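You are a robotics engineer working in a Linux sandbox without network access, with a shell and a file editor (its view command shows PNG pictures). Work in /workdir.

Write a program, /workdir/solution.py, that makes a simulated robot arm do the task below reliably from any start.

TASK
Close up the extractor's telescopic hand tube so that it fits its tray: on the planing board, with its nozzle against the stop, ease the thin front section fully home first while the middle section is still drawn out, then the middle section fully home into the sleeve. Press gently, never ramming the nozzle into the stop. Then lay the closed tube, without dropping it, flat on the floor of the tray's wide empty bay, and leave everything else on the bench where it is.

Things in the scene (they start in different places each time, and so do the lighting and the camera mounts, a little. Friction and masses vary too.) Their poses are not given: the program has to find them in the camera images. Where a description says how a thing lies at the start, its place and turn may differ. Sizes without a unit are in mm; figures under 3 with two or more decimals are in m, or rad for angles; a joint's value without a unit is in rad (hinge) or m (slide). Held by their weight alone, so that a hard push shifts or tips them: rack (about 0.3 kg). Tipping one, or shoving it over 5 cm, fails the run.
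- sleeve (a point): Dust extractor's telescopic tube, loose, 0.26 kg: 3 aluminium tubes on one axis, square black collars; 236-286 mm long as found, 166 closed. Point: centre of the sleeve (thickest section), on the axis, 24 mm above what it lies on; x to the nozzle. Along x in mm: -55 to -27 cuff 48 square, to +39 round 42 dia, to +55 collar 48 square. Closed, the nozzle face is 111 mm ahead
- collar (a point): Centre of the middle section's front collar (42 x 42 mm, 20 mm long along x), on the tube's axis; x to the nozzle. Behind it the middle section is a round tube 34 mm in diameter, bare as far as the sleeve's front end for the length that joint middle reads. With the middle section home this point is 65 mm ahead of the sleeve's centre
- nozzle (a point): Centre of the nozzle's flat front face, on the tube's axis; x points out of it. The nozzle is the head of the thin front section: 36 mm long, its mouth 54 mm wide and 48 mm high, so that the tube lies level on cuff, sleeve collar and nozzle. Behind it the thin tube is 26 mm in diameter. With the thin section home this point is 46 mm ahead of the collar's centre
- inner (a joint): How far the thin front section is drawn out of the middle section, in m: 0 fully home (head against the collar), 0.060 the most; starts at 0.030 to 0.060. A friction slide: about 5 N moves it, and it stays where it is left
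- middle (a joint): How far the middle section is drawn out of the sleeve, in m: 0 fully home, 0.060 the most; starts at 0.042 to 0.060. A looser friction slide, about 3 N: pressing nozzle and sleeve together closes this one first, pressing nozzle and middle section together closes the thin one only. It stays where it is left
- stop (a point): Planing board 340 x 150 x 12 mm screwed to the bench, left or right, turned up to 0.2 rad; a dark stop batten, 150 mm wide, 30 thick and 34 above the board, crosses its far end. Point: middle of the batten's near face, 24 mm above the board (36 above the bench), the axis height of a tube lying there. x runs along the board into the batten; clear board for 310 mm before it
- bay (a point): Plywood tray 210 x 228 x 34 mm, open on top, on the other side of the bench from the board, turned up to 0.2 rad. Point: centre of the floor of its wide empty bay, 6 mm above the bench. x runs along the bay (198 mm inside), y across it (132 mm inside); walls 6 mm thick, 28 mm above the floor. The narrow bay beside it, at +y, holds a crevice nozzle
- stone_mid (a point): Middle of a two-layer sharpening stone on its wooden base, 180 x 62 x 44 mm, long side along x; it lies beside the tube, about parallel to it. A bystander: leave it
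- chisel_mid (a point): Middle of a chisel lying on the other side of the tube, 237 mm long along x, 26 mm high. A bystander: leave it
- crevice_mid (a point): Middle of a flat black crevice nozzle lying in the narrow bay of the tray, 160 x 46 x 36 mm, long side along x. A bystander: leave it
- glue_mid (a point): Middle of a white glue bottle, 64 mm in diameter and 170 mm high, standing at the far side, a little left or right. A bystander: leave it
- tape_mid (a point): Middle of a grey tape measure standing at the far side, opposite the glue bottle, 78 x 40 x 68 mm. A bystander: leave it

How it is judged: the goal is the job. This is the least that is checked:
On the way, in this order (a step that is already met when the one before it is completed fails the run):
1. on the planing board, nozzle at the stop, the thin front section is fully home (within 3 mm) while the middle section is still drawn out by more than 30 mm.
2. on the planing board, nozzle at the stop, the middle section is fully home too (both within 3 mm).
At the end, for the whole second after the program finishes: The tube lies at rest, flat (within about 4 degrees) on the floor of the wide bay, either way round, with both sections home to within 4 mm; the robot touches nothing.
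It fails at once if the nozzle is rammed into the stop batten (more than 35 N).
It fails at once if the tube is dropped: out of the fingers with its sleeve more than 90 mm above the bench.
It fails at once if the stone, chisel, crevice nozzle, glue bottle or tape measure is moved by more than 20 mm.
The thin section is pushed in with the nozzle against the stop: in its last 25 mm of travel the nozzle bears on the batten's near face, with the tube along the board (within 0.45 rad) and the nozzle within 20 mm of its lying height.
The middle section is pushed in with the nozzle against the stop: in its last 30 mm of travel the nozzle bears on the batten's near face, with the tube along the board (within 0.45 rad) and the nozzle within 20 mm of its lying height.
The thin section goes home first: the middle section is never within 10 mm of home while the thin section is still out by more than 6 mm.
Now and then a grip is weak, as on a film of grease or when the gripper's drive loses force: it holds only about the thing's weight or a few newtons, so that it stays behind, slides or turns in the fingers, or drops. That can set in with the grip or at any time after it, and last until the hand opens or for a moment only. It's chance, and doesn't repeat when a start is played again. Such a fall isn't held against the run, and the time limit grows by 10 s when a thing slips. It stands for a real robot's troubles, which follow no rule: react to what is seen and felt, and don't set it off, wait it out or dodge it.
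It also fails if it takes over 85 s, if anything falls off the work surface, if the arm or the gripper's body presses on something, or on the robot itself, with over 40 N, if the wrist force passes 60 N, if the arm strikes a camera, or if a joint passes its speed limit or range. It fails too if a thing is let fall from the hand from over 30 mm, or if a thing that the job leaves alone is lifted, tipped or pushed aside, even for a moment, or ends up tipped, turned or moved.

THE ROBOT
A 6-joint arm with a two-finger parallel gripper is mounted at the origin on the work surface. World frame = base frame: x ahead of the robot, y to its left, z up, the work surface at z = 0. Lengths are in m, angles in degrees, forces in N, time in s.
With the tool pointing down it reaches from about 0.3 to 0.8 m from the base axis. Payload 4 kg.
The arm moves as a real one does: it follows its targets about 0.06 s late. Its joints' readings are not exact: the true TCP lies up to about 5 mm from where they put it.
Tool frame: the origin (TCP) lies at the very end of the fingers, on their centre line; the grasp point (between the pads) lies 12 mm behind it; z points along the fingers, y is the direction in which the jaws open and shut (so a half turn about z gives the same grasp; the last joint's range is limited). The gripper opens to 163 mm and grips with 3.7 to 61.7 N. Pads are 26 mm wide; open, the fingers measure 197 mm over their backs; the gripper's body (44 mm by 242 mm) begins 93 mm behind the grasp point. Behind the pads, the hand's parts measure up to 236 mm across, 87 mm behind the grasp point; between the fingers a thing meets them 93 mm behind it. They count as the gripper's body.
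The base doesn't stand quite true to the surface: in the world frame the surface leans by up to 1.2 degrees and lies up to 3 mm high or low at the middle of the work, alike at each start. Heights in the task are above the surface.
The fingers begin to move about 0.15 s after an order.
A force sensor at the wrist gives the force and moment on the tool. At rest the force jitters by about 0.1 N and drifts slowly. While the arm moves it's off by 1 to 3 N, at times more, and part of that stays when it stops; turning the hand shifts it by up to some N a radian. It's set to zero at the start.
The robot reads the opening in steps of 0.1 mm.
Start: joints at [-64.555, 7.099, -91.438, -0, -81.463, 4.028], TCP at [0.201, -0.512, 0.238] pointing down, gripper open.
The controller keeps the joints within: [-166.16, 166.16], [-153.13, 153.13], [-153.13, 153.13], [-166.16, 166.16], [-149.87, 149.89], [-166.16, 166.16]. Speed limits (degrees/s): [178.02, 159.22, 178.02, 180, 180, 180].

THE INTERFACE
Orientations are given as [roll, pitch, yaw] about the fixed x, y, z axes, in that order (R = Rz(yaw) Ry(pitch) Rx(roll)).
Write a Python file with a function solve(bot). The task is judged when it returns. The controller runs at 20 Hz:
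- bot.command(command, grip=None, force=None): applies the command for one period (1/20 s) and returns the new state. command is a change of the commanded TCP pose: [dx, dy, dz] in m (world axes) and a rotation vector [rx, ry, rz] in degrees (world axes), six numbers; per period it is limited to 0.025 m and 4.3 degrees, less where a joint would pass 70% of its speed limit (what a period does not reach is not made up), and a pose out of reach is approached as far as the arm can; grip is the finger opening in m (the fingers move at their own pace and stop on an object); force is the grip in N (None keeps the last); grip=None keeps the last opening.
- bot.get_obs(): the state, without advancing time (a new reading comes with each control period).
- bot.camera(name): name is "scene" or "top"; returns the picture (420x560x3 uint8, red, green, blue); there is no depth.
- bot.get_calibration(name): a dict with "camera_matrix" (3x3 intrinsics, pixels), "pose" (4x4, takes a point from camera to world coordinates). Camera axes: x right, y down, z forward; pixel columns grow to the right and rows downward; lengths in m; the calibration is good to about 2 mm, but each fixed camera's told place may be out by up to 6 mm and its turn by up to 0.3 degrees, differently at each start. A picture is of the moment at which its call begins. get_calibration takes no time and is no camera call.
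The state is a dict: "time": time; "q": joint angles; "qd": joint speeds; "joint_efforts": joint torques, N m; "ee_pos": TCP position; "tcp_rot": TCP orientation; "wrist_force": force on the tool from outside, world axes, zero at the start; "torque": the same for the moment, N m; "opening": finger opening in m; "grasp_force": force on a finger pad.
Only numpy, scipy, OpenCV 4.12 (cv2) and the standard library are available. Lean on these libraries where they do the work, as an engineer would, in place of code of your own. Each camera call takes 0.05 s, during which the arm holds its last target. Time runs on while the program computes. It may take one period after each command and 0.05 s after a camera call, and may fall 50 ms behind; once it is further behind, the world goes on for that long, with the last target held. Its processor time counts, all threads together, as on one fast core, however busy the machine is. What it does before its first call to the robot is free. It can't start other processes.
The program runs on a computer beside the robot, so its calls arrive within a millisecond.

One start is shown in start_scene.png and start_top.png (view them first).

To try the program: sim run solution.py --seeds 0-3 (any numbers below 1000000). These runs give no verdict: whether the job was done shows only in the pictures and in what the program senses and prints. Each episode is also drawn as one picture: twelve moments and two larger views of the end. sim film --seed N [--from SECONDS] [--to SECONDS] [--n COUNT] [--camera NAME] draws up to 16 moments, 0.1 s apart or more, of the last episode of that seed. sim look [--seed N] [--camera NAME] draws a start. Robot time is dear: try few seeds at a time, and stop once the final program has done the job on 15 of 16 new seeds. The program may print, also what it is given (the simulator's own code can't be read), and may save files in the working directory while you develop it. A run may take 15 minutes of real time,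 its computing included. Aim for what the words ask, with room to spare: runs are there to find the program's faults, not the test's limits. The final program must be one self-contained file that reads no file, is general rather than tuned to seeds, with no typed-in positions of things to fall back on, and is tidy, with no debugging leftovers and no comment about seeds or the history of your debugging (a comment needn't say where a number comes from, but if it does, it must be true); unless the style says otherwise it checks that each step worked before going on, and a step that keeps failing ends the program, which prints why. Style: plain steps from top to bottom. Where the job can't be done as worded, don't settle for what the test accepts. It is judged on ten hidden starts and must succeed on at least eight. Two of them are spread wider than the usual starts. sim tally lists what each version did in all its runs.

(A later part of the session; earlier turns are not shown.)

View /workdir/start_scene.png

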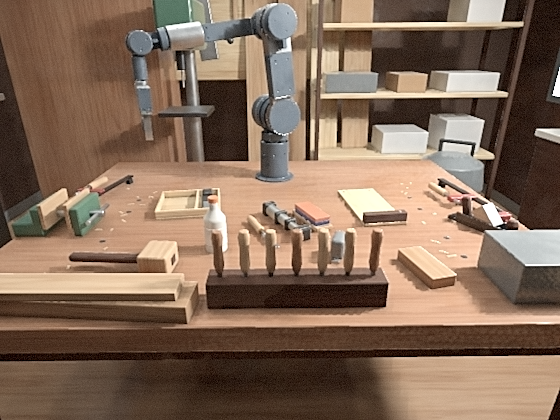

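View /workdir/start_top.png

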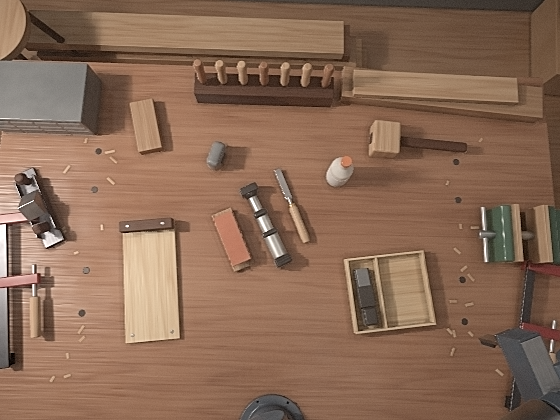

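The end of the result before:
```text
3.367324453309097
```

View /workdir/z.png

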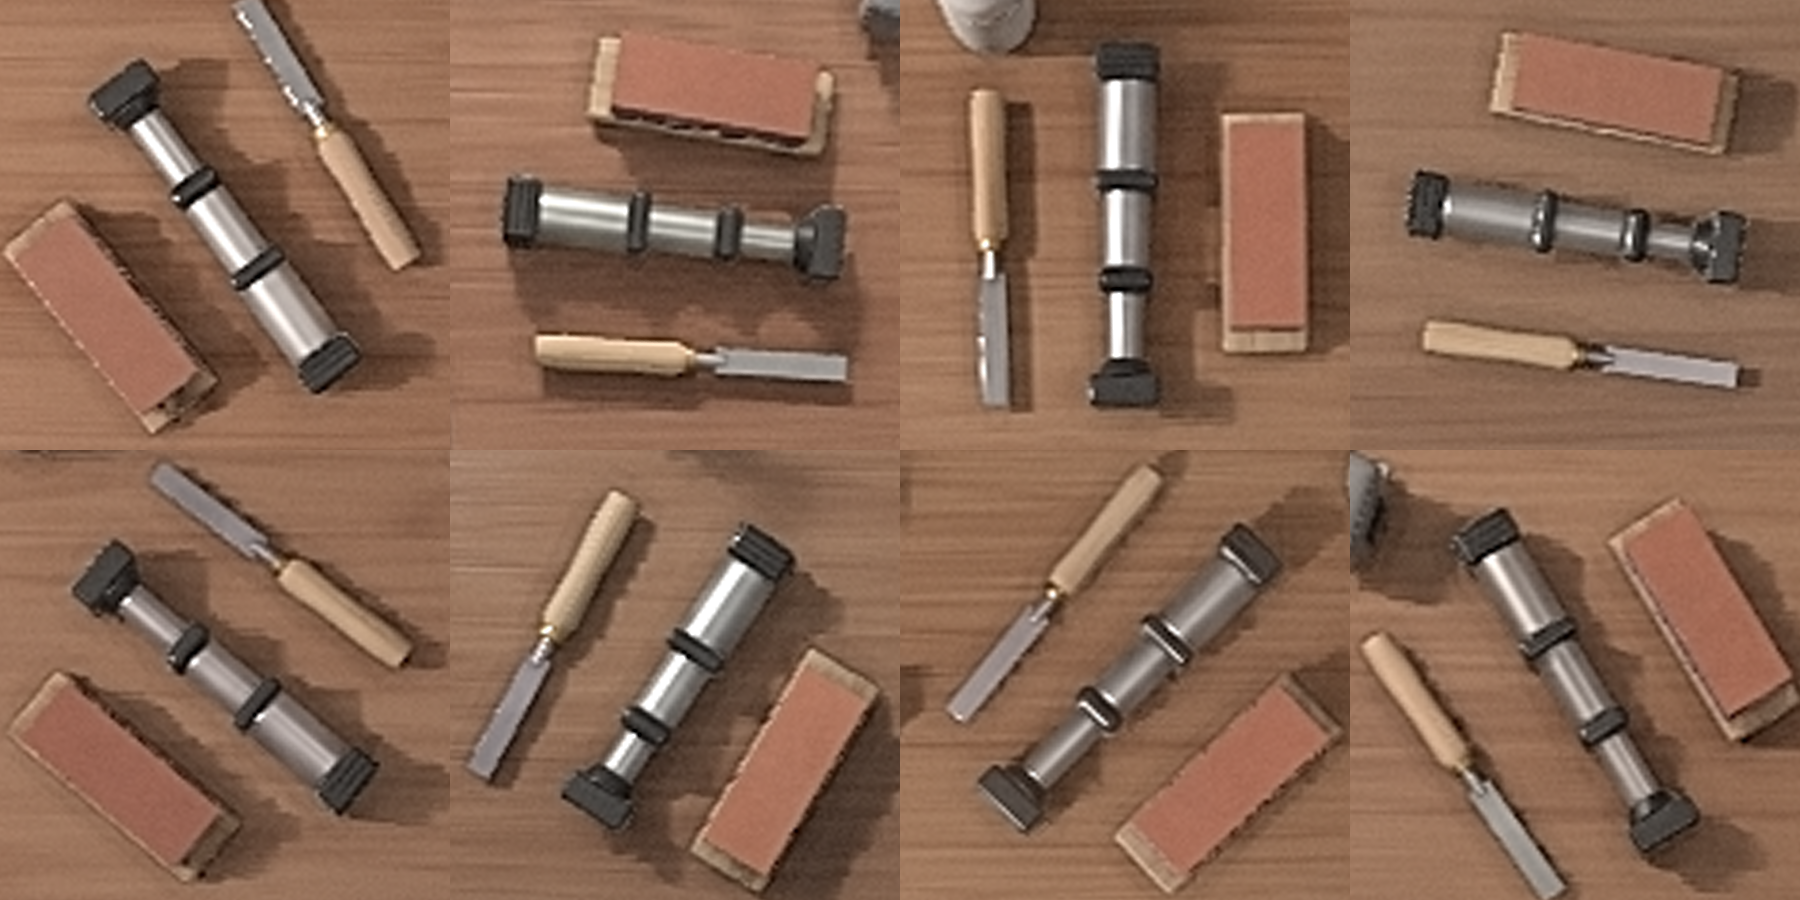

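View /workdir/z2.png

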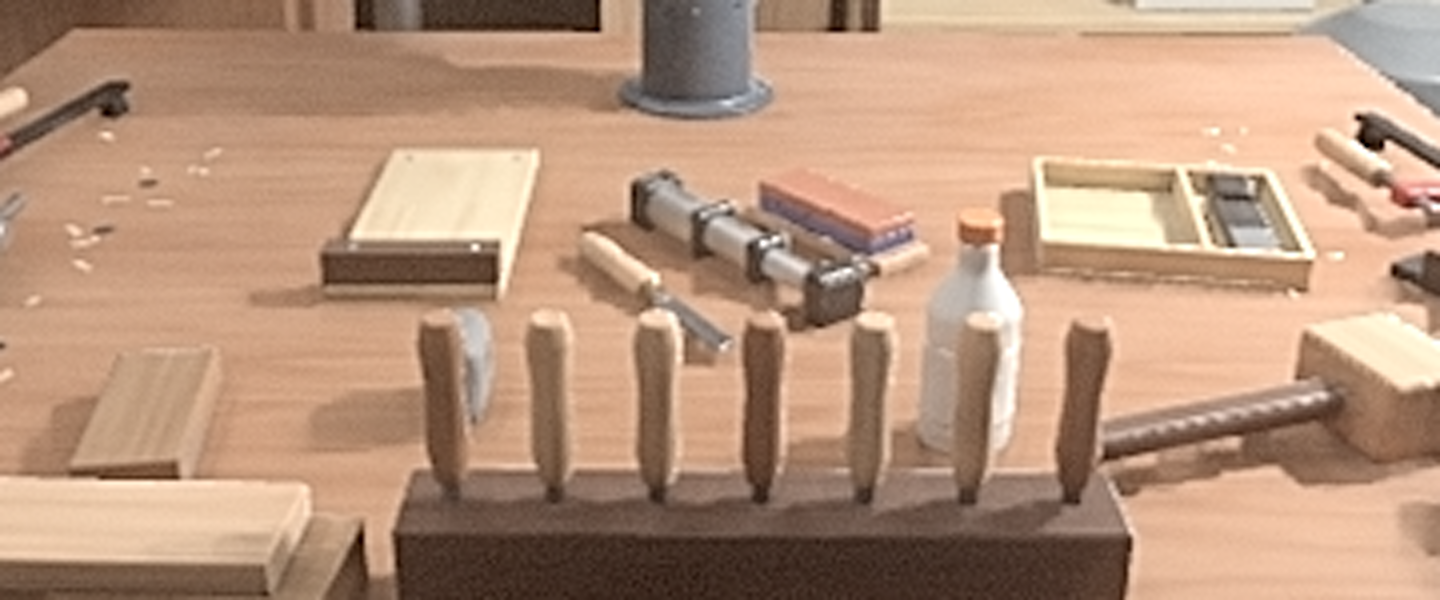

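```bash
cd /workdir; cat > f.py <<'E'
import numpy as np, cv2
rows=[]
for s in (0,3,4,5,6,7):
    d=np.load(f"data/s{s}.npz"); im=d['top'].mean(0).astype(np.float32)[110:390,40:520]+4
    L=np.log(im); lum=L.mean(2); rg=L[...,0]-L[...,1]; gb=L[...,1]-L[...,2]
    m=[np.median(a) for a in (lum,rg,gb)]; print(s,np.round(m,3))
    sat=(rg+gb)/(m[1]+m[2]); yel=gb-rg-(m[2]-m[1])*sat
    rows.append(np.hstack([(lum-m[0])*130+160,sat*160+20,yel*600+80,rg/m[1]*160+20]))
cv2.imwrite("f.png",np.clip(np.vstack(rows),0,255))
E
python3 f.py
```

View /workdir/f.png

```text
0 [4.752 0.3   0.239]
3 [4.707 0.26  0.215]
4 [4.707 0.286 0.225]
5 [4.682 0.26  0.219]
6 [4.713 0.285 0.258]
7 [4.73  0.272 0.195]
[ WARN:0@0.211] global loadsave.cpp:1063 imwrite_ Unsupported depth image for selected encoder is fallbacked to CV_8U.
```

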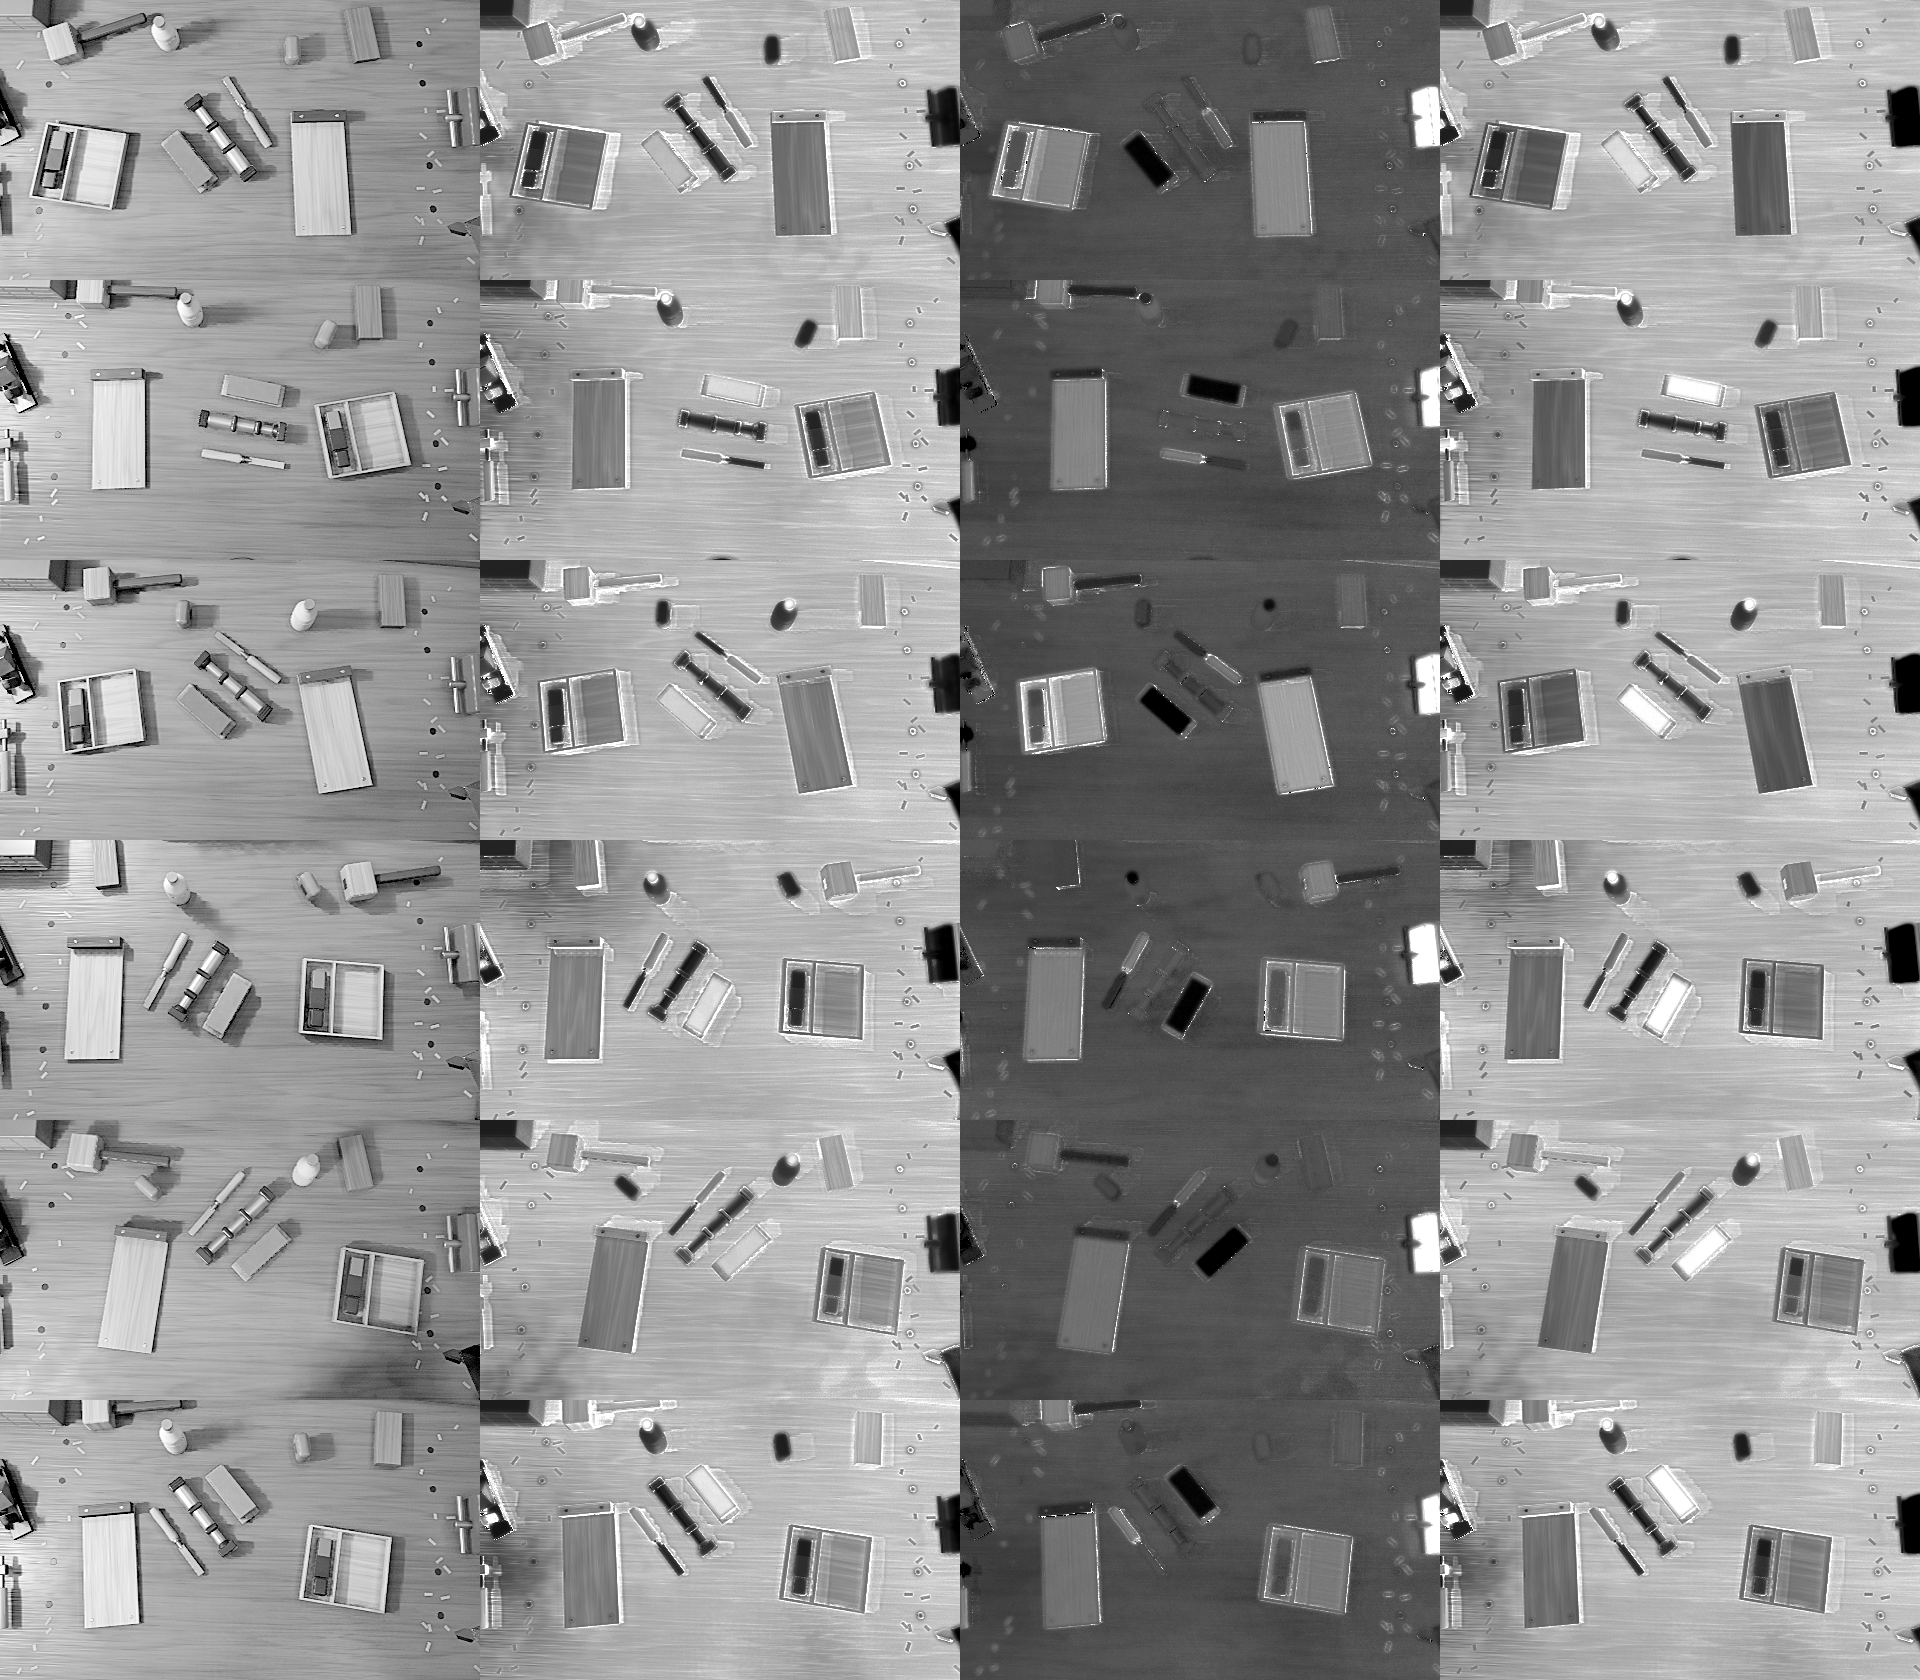

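```bash
cd /workdir; cat > vis.py <<'E'
"""Close the telescopic tube against the planing stop and lay it in the tray.

Lengths are in m, forces in N and angles in rad unless a name says otherwise.
"""
from collections import namedtuple

import cv2
import numpy as np
from scipy.optimize import least_squares
from scipy.spatial.transform import Rotation

cv2.setNumThreads(1)

MM = 0.001
AXIS_HEIGHT = 24 * MM        # tube axis above what it lies on
BOARD_TOP = 12 * MM
BAY_FLOOR = 6 * MM
FULL_TRAVEL = 60 * MM

Pose = namedtuple("Pose", "xy yaw")
Tube = namedtuple("Tube", "xy yaw middle inner match")   # xy: centre of the sleeve


class Failure(Exception):
    """A step that cannot be done; its text says why."""


def unit(yaw):
    return np.array([np.cos(yaw), np.sin(yaw)])


def wrap(angle):
    return (angle + np.pi) % (2 * np.pi) - np.pi


def to_world(pose, x, y=0.0):
    return (pose.xy + np.multiply.outer(x, unit(pose.yaw))
            + np.multiply.outer(y, unit(pose.yaw + np.pi / 2)))


def to_local(pose, xy):
    return (xy - pose.xy) @ unit(pose.yaw), (xy - pose.xy) @ unit(pose.yaw + np.pi / 2)


# ---------------------------------------------------------------- seeing

def ramp(value, low, high):
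    return np.clip((value - low) / (high - low), 0, 1).astype(np.float32)


class View:
    """A picture from the top camera, as maps (0 to 1) of the materials in it."""

    CELL = 3 * MM                        # grid of the plan view
    X_RANGE, Y_RANGE = (0.12, 0.93), (-0.66, 0.66)

    def __init__(self, bot):
        calibration = bot.get_calibration("top")
        self.K = np.array(calibration["camera_matrix"])
        self.T = np.array(calibration["pose"])
        rgb = np.mean([bot.camera("top") for _ in range(3)], axis=0).astype(np.float32)
        rgb = cv2.GaussianBlur(rgb, (0, 0), 0.6) + 4
        light = rgb.mean(axis=2)
        red_green = np.log(rgb[..., 0] / rgb[..., 1])
        green_blue = np.log(rgb[..., 1] / rgb[..., 2])
        # Colours are judged against the bench top, which fills most of the view.
        bench = [np.median(self.plan(a, 0.0)) for a in (light, red_green, green_blue)]
        light = light / bench[0]
        colour = (red_green + green_blue) / (bench[1] + bench[2])
        yellow = green_blue - red_green - (bench[2] - bench[1]) * colour
        self.grey = ramp(colour, 0.68, 0.42)
        self.dark = ramp(light, 0.85, 0.55)
        self.black = self.dark * ramp(colour, 0.95, 0.6)
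        self.metal = self.grey * (1 - self.dark)
        self.white = self.grey * ramp(light, 1.15, 1.4)
        self.pine = ramp(yellow, 0.015, 0.065)
        self.red = ramp(yellow, -0.04, -0.10)
        self.orange = ramp(colour, 1.3, 1.7) * ramp(light, 0.85, 1.1)

    def pixels(self, xy, z):
        """Where world points appear in the picture."""
        points = np.concatenate([xy, np.broadcast_to(z, xy.shape[:-1])[..., None]], axis=-1)
        rays = (points - self.T[:3, 3]) @ self.T[:3, :3] @ self.K.T
        return (rays[..., :2] / rays[..., 2:]).astype(np.float32)

    def plan(self, image, z):
        """The image laid out on the level z: rows along x, columns along y."""
        grid = np.meshgrid(np.arange(*self.X_RANGE, self.CELL),
                           np.arange(*self.Y_RANGE, self.CELL), indexing="ij")
        return cv2.remap(image, self.pixels(np.stack(grid, axis=-1), z), None, cv2.INTER_LINEAR)

    def cell_xy(self, cells):
        return np.array([self.X_RANGE[0], self.Y_RANGE[0]]) + np.asarray(cells) * self.CELL


def block(x0, x1, y0, y1, z0, z1):
    """Corners of a box given in mm."""
    return MM * np.array([(x, y, z) for x in (x0, x1) for y in (y0, y1) for z in (z0, z1)])


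def square(x0, x1, width, height=None):
    height = height or width
    return block(x0, x1, -width / 2, width / 2, -height / 2, height / 2)


def barrel(x0, x1, diameter):
    ring = unit(np.arange(12) * np.pi / 6).T * diameter / 2
    return MM * np.array([(x, y, z) for x in (x0, x1) for y, z in ring])


def tube_parts(middle, inner):
    """The tube's convex parts from cuff to nozzle, with (black, grey) of each."""
    collar = 55 + middle / MM
    head = collar + 20 + inner / MM
    black, metal = (1, 1), (0, 1)
    return [(square(-55, -27, 48), black), (barrel(-27, 39, 42), metal),
            (square(39, 55, 48), black), (barrel(55, collar, 34), metal),
            (square(collar, collar + 20, 42), black), (barrel(collar + 20, head, 26), metal),
            (barrel(head, head + 14, 38), black), (square(head + 14, head + 36, 54, 48), black)]


def fit_model(view, maps, model, start, z, bounds=(-np.inf, np.inf)):
    """Adjust (x, y, yaw, ...) until the drawn model looks like the maps.

    model(params) lists convex parts and their values in the maps, farthest first.
    Returns the parameters and the share of the maps' content that the model explains.
    """
    fine, margin = 4, 7

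    def outlines(params):
        pose = Pose(params[:2], params[2])
        return [(view.pixels(to_world(pose, p[:, 0], p[:, 1]), z + p[:, 2]), values)
                for p, values in model(params)]

    corners = np.vstack([outline for outline, _ in outlines(start)])
    left, top = np.maximum(corners.min(axis=0).astype(int) - margin, 0)
    right, bottom = corners.max(axis=0).astype(int) + margin
    seen = np.dstack(maps)[top:bottom, left:right]
    rows, columns = seen.shape[:2]

    def draw(params):
        canvas = np.zeros((rows * fine, columns * fine, len(maps)), np.uint8)
        for outline, values in outlines(params):
            hull = (cv2.convexHull(outline) - (left, top) + 0.5) * fine - 0.5
            cv2.fillConvexPoly(canvas, np.rint(hull * 16).astype(np.int32),
                               [255 * v for v in values], cv2.LINE_8, 4)
        small = cv2.resize(canvas, (columns, rows), interpolation=cv2.INTER_AREA)
        return cv2.GaussianBlur(small.astype(np.float32) / 255, (0, 0), 0.7).reshape(seen.shape)

    steps = np.array([MM, MM, 0.01, MM, MM])[:len(start)]

    def slopes(params):
        return np.stack([(draw(params + d) - draw(params - d)).ravel() / (2 * d.sum())
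                         for d in np.diag(steps)], axis=1).astype(float)

    params = least_squares(lambda p: (draw(p) - seen).ravel().astype(float), start, slopes,
                           bounds, x_scale=steps, ftol=1e-4, max_nfev=12).x
    drawn = draw(params)
    near = drawn.max(axis=2) > 0.02
    return params, 1 - np.sum((drawn - seen)[near] ** 2) / np.sum(drawn ** 2)


def search_plan(view, maps, patches, z):
    """Best pose, turned little from the x axis, of a pattern of weighted rectangles (mm)."""
    plans = [view.plan(m, z) - 0.5 for m in maps]
    reach, best = int(0.34 / view.CELL), (-np.inf, None)
    for yaw in np.arange(-0.4, 0.41, 0.08):
        score = 0
        for k, plan in enumerate(plans):
            pattern = np.zeros((2 * reach + 1, 2 * reach + 1), np.float32)
            for (x0, x1, y0, y1), weights in patches:
                xy = to_world(Pose(np.zeros(2), yaw), np.array([x0, x1, x1, x0]) * MM,
                              np.array([y0, y0, y1, y1]) * MM)
                cells = np.rint(xy / view.CELL + reach).astype(np.int32)
                cv2.fillConvexPoly(pattern, cells[:, ::-1].copy(), weights[k])
            score = score + cv2.filter2D(plan, -1, pattern, borderType=cv2.BORDER_REPLICATE)
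        if score.max() > best[0]:
            cell = np.unravel_index(score.argmax(), score.shape)
            best = score.max(), np.r_[view.cell_xy(cell), yaw]
    return best[1]


def find_stop(view):
    """Middle of the batten's near face, x along the board."""
    patches = [((-335, 0, -100, 100), (-1, 0)), ((-310, 0, -75, 75), (1, 0)),
               ((0, 30, -75, 75), (-1, 1))]
    start = search_plan(view, [view.pine, view.dark], patches, BOARD_TOP)
    parts = [(block(-310, 30, -75, 75, 0, 12), (1,)), (block(0, 30, -75, 75, 12, 46), (0,))]
    params, match = fit_model(view, [view.pine], lambda _: parts, start, 0.0)
    if match < 0.7:
        raise Failure("the planing board is not in view")
    return Pose(params[:2], params[2]), match


def find_bay(view):
    """Centre of the tray's wide bay, x along it."""
    patches = [((-130, 130, -97, 181), (-1, 0)), ((-105, 105, -72, 156), (1, 0)),
               ((-80, 80, 88, 134), (-1, 2))]
    start = search_plan(view, [view.pine, view.grey], patches, 20 * MM)
    parts = [(block(-105, 105, -72, 156, 0, 34), (1,))]
    filled = np.maximum(view.pine, cv2.morphologyEx(view.pine, cv2.MORPH_CLOSE, np.ones((23, 23))))
    params, match = fit_model(view, [filled], lambda _: parts, start, 0.0)
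    if match < 0.7:
        raise Failure("the tray is not in view")
    return Pose(params[:2], params[2]), match


def search_tube(view, usable):
    """Rough (x, y, yaw, middle, inner): try each black spot as the cuff, at each heading."""
    z = AXIS_HEIGHT + 10 * MM
    spots = cv2.blur(view.plan(view.black, z), (5, 5))[::2, ::2]
    cuffs = view.cell_xy(2 * np.argwhere(spots > 0.6))
    cuffs = cuffs[usable(cuffs)]
    if len(cuffs) == 0:
        raise Failure("the tube is not in view")
    along = np.arange(-70, 250, 4)       # mm from the sleeve's centre
    travels = [(m, i) for m in range(0, 61, 4) for i in range(0, 61, 4)]
    patterns = []
    for m, i in travels:
        part = np.searchsorted([-55, -27, 39, 55, 55 + m, 75 + m, 75 + m + i, 111 + m + i], along)
        black, inside = part % 2 == 1, (part > 0) & (part < 8)
        patterns.append(np.r_[1.5 * black - 1.0 * (inside & ~black), inside])
    patterns = np.array(patterns, np.float32).T
    black, grey = (cv2.blur(m, (3, 3)) for m in (view.black, np.maximum(view.grey, view.black)))
    best = (-np.inf, None)
    for yaw in np.radians(np.arange(0, 360, 4)):
        centres = cuffs + 41 * MM * unit(yaw)
        line = centres[:, None] + np.outer(along * MM, unit(yaw))
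        side = 40 * MM * unit(yaw + np.pi / 2)
        axis, left, right = (view.pixels(line + s, z) for s in (0, side, -side))
        blacks, greys, lefts, rights = (cv2.remap(m, p, None, cv2.INTER_LINEAR) for m, p in
                                        ((black, axis), (grey, axis), (grey, left), (grey, right)))
        score = np.hstack([blacks - 0.45, greys - 0.6 - (lefts + rights) / 2]) @ patterns
        k, t = np.unravel_index(score.argmax(), score.shape)
        if score[k, t] > best[0]:
            best = score[k, t], np.r_[centres[k], yaw, np.array(travels[t]) * MM]
    return best[1]


def support_height(xy, stop, bay):
    """Height of what lies under the point: board, bay floor or bench."""
    x, y = to_local(stop, xy)
    if -310 * MM < x < 0 and abs(y) < 75 * MM:
        return BOARD_TOP
    x, y = to_local(bay, xy)
    return BAY_FLOOR if abs(x) < 99 * MM and abs(y) < 66 * MM else 0.0


def find_tube(view, stop, bay):
    def usable(xy):
        x, y = to_local(bay, xy)
        in_narrow_bay = (abs(x) < 99 * MM) & (abs(y - 111 * MM) < 39 * MM)
        reach = np.hypot(*xy.T)
        return ~in_narrow_bay & (reach > 0.2) & (reach < 0.88) & (abs(xy[:, 1]) < 0.58)

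    def model(params):
        camera_x = to_local(Pose(params[:2], params[2]), view.T[:2, 3])[0]
        return sorted(tube_parts(*params[3:]), key=lambda p: -abs(p[0][:, 0].mean() - camera_x))

    start = search_tube(view, usable)
    z = support_height(start[:2], stop, bay) + AXIS_HEIGHT
    bounds = (np.r_[[-np.inf] * 3, -2 * MM, -2 * MM], np.r_[[np.inf] * 3, 64 * MM, 64 * MM])
    maps = [view.black, np.maximum(view.grey, view.black)]
    params, match = fit_model(view, maps, model, start, z, bounds)
    return Tube(params[:2], wrap(params[2]), params[3], params[4], match)
E
cat > tv.py <<'E'
import numpy as np, cv2, time, sys, importlib
V=importlib.import_module(sys.argv[1])
class B:
    def __init__(s,f): s.d=np.load(f); s.k=0; s.im=s.d['top']
    def get_calibration(s,n): return dict(camera_matrix=s.d['top_K'],pose=s.d['top_T'])
    def camera(s,n): s.k+=1; return s.im[s.k%len(s.im)]
ims=[];fs=[]
for s in range(12):
    b=B(f"data/s{s}.npz"); t=[time.process_time()]; v=V.View(b); t+=[time.process_time()]
    stop,m1=V.find_stop(v); bay,m2=V.find_bay(v); t+=[time.process_time()]; tube=V.find_tube(v,stop,bay); t+=[time.process_time()]
    print(s,np.round(np.diff(t),2),np.round([*stop.xy,stop.yaw,m1],3),np.round([*bay.xy,bay.yaw,m2],3),np.round([*tube.xy,*tube[1:]],4))
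    im=cv2.resize(b.im[0],None,fx=3,fy=3,interpolation=cv2.INTER_CUBIC)
    def dr(pose,p,z):
        h=cv2.convexHull(v.pixels(V.to_world(pose,p[:,0],p[:,1]),z+p[:,2])); cv2.polylines(im,[np.rint(((h+.5)*3-.5)*16).astype(np.int32)],True,(0,255,0),1,cv2.LINE_AA,4)
    for p,_ in V.tube_parts(tube.middle,tube.inner)[::2]+V.tube_parts(tube.middle,tube.inner)[-1:]: dr(tube,p,.024)
    dr(stop,V.block(-310,0,-75,75,12,12),0);dr(stop,V.block(0,30,-75,75,46,46),0);dr(bay,V.block(-99,99,-66,66,34,34),0);dr(bay,V.block(-105,105,-72,156,34,34),0)
    ims.append(im[450:1100,200:1400])
    fs.append(np.hstack([np.dstack([v.black,v.grey,v.pine])[100:380,40:520],np.dstack([v.orange,v.white,v.red])[100:380,40:520]]))
for k in (0,6): cv2.imwrite(f"o{k}.png",np.vstack([np.hstack(ims[i:i+2]) for i in (k,k+2,k+4)])[...,::-1])
cv2.imwrite("f.png",(np.vstack([np.hstack(fs[i:i+2]) for i in range(0,12,2)])[...,::-1]*255).astype(np.uint8))
E
OMP_NUM_THREADS=1 OPENBLAS_NUM_THREADS=1 python3 tv.py vis
```

View /workdir/o0.png

View /workdir/f.png

```text
0 [0.08 1.29 0.2 ] [ 0.545 -0.237  0.015  0.972] [ 0.428  0.395 -0.159  0.982] [ 0.438  -0.0052  0.6475  0.0563  0.0534  0.8734]
1 [0.06 1.3  0.23] [ 0.53  -0.444 -0.049  0.947] [ 0.393  0.207 -0.09   0.949] [ 0.6039  0.0154 -1.6849  0.0463  0.038   0.8347]
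2 [0.05 1.31 0.2 ] [0.551 0.377 0.069 0.966] [ 0.407 -0.369 -0.019  0.954] [0.6935 0.0713 3.1412 0.0543 0.0443 0.8853]
3 [0.06 1.29 0.19] [0.586 0.371 0.055 0.976] [ 0.448 -0.379  0.182  0.955] [ 0.4706  0.0729 -1.7216  0.0489  0.0304  0.7944]
4 [0.06 1.26 0.23] [ 0.556 -0.24   0.163  0.945] [0.467 0.367 0.176 0.965] [ 0.4863 -0.0308  0.8666  0.0474  0.0467  0.8506]
5 [0.05 1.29 0.22] [ 0.579  0.405 -0.007  0.979] [ 0.422 -0.339 -0.099  0.974] [0.5409 0.0723 2.5591 0.0464 0.0304 0.8737]
6 [0.06 1.38 0.19] [ 0.552  0.266 -0.113  0.905] [ 0.414 -0.458 -0.158  0.983] [ 0.6596 -0.0613  2.3641  0.0516  0.0605  0.7395]
7 [0.04 1.35 0.21] [0.551 0.391 0.118 0.942] [ 0.419 -0.332 -0.125  0.976] [ 0.6134  0.1703 -2.4325  0.0553  0.0374  0.8774]
8 [0.08 1.32 0.18] [ 0.644 -0.287  0.027  0.956] [ 0.516  0.341 -0.145  0.977] [ 0.4833 -0.0808  1.8483  0.0479  0.0568  0.8254]
9 [0.03 1.33 0.21] [ 0.55  -0.267  0.082  0.947] [0.452 0.363 0.093 0.956] [ 0.7129  0.0833 -2.58    0.057   0.0484  0.7888]
10 [0.06 1.31 0.21] [ 0.488 -0.344  0.089  0.973] [0.39  0.282 0.138 0.986] [ 0.6843 -0.1741  2.2491  0.0422  0.0435  0.8124]
11 [0.05 1.29 0.21] [ 0.568 -0.386  0.005  0.962] [ 0.382  0.258 -0.124  0.975] [ 0.4518 -0.1543  0.2038  0.0557  0.0332  0.8648]
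```

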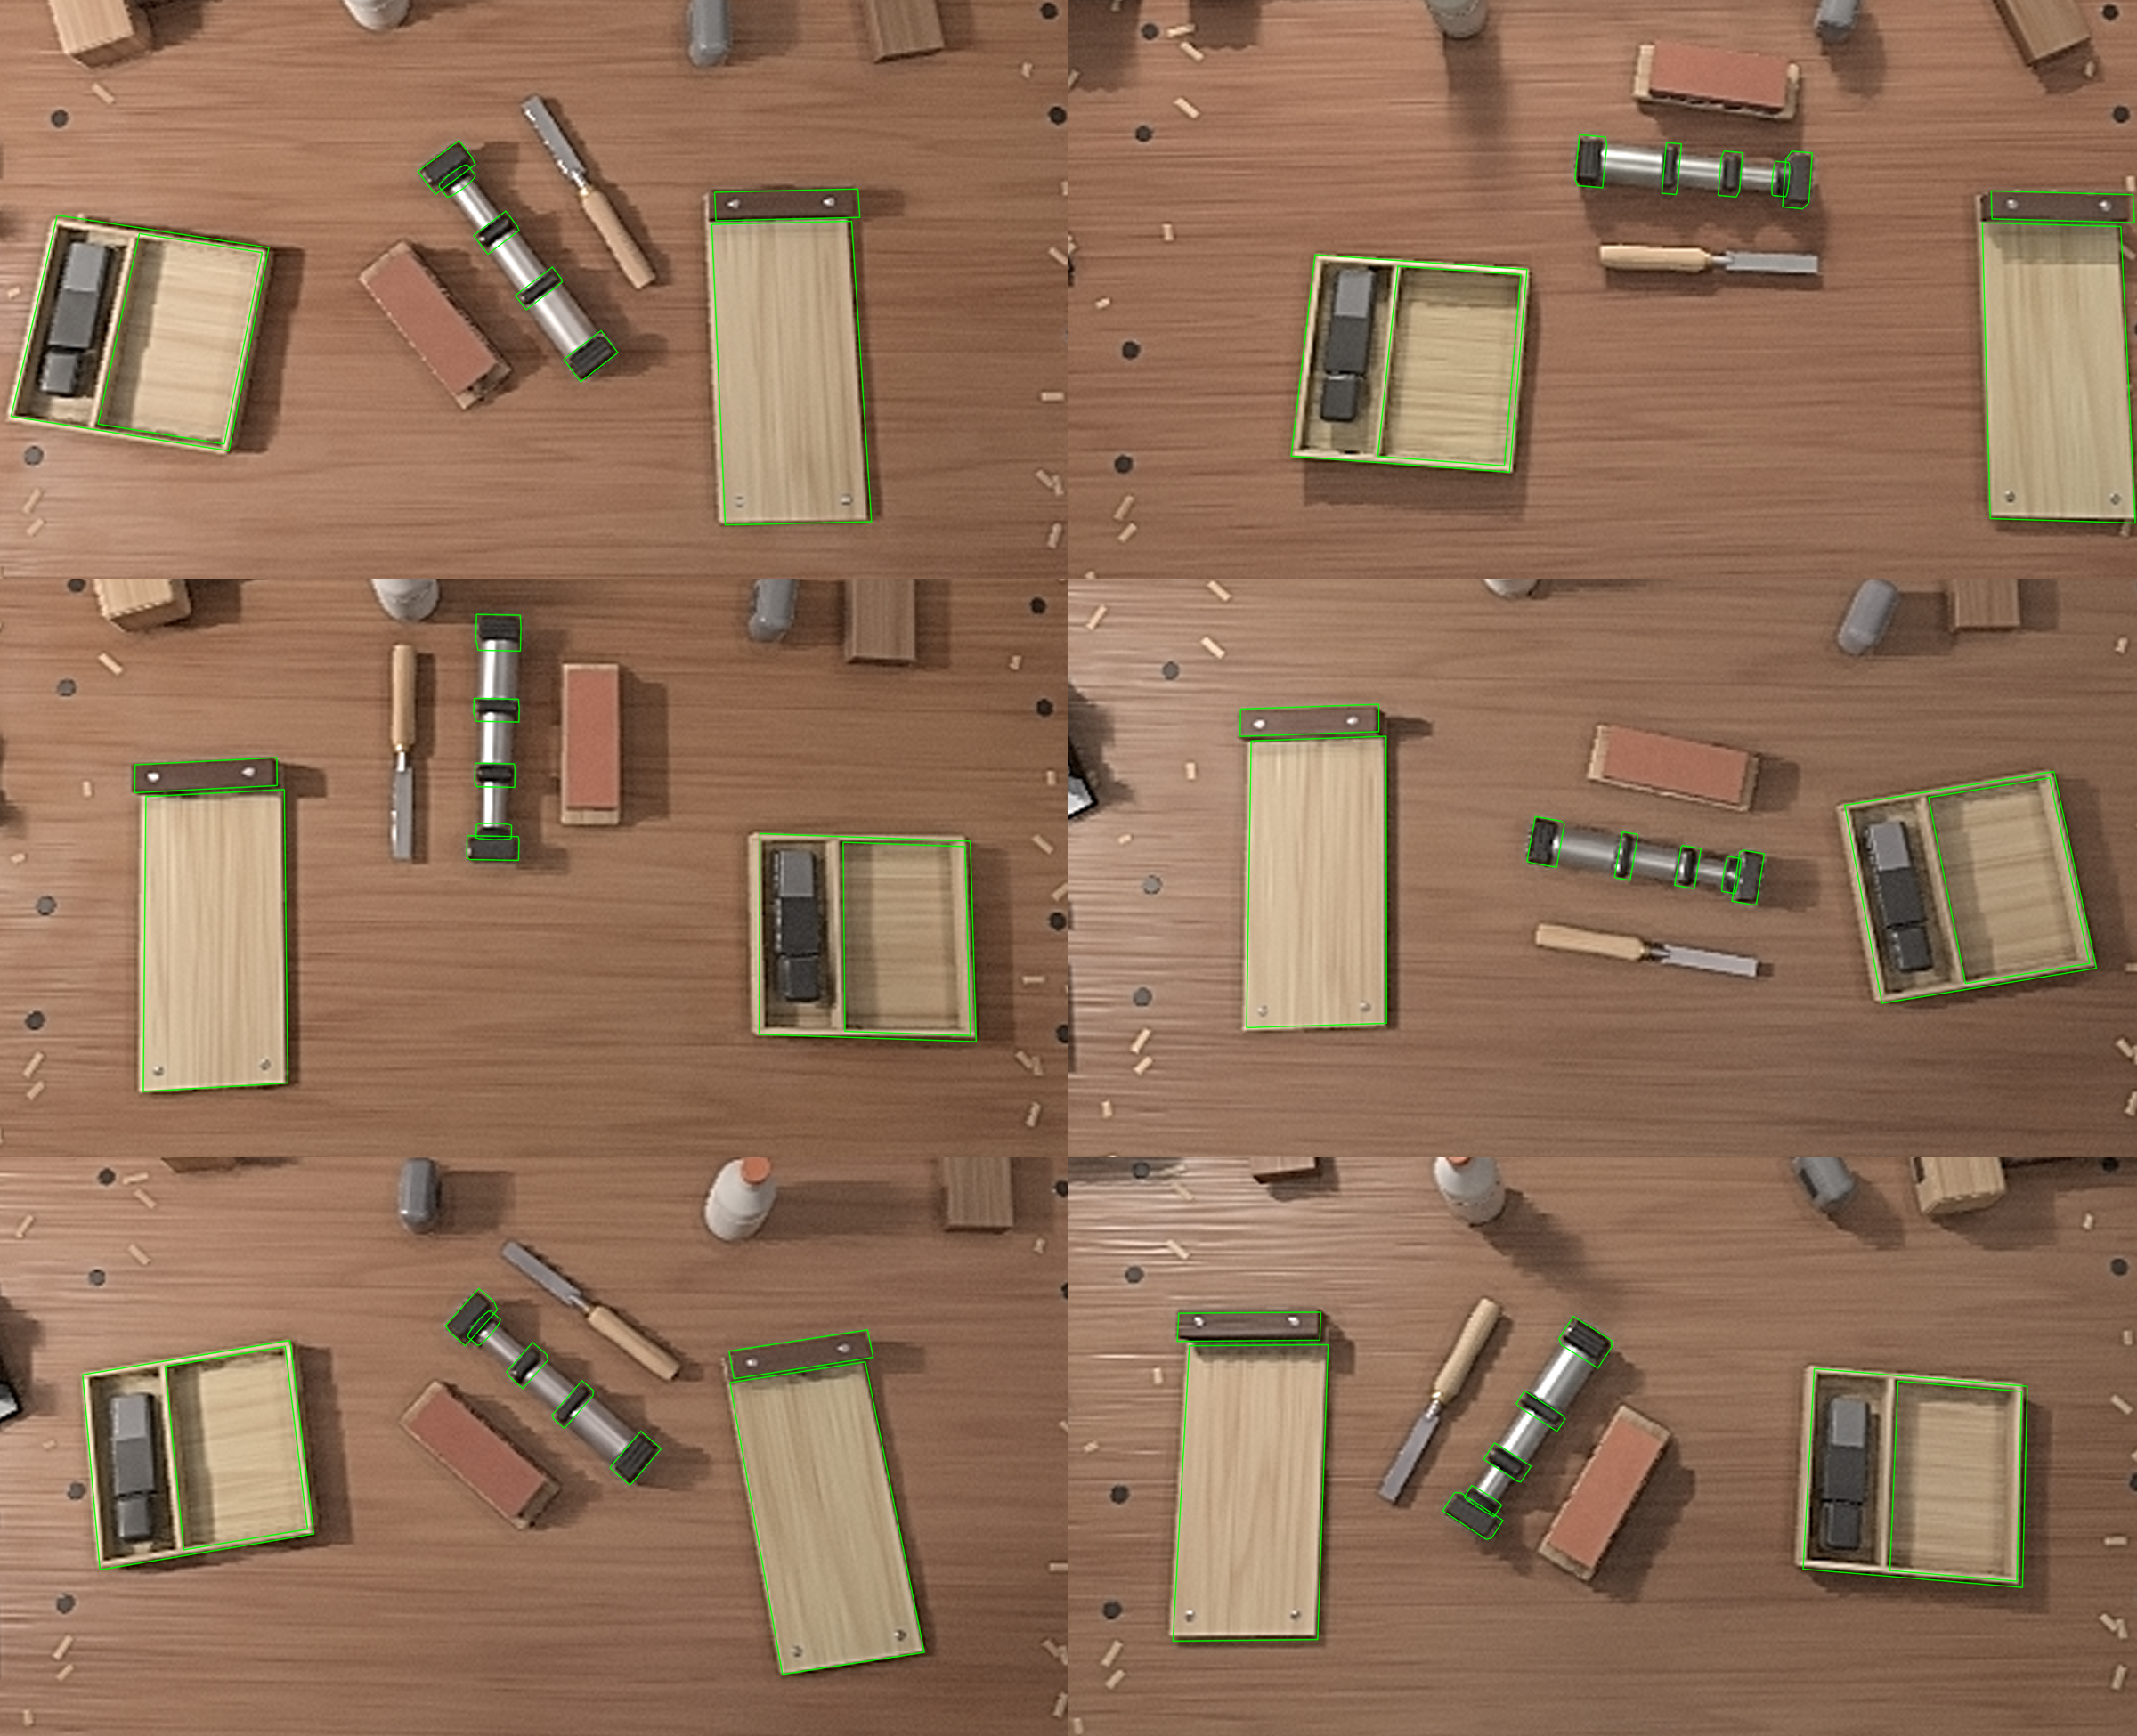

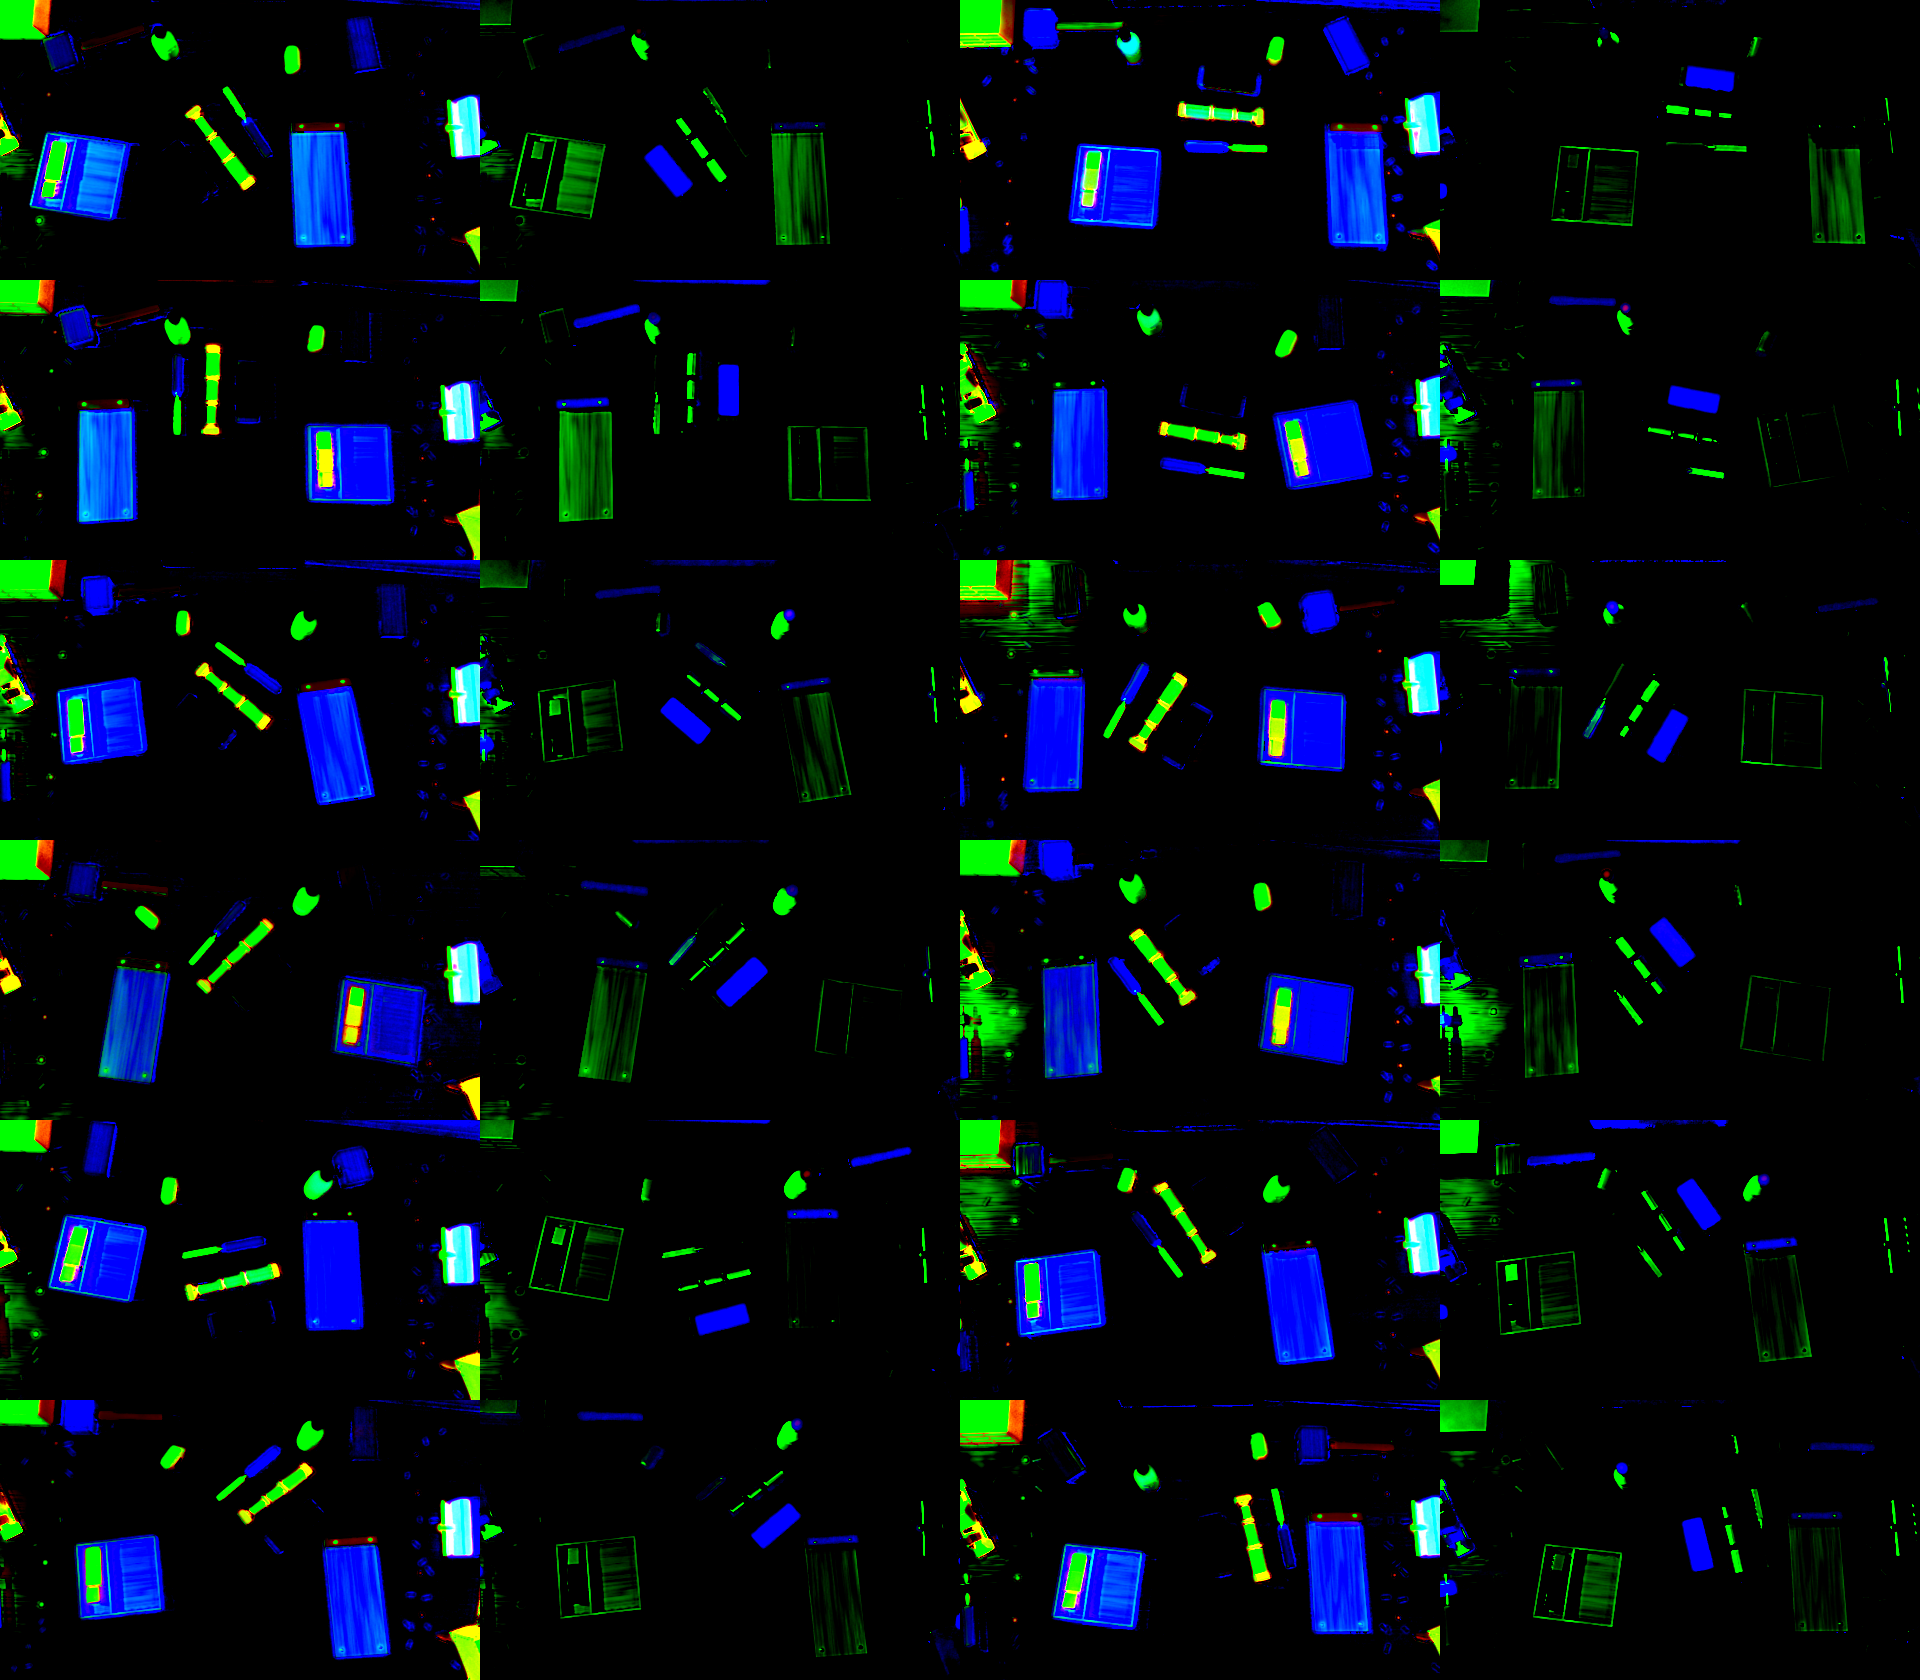

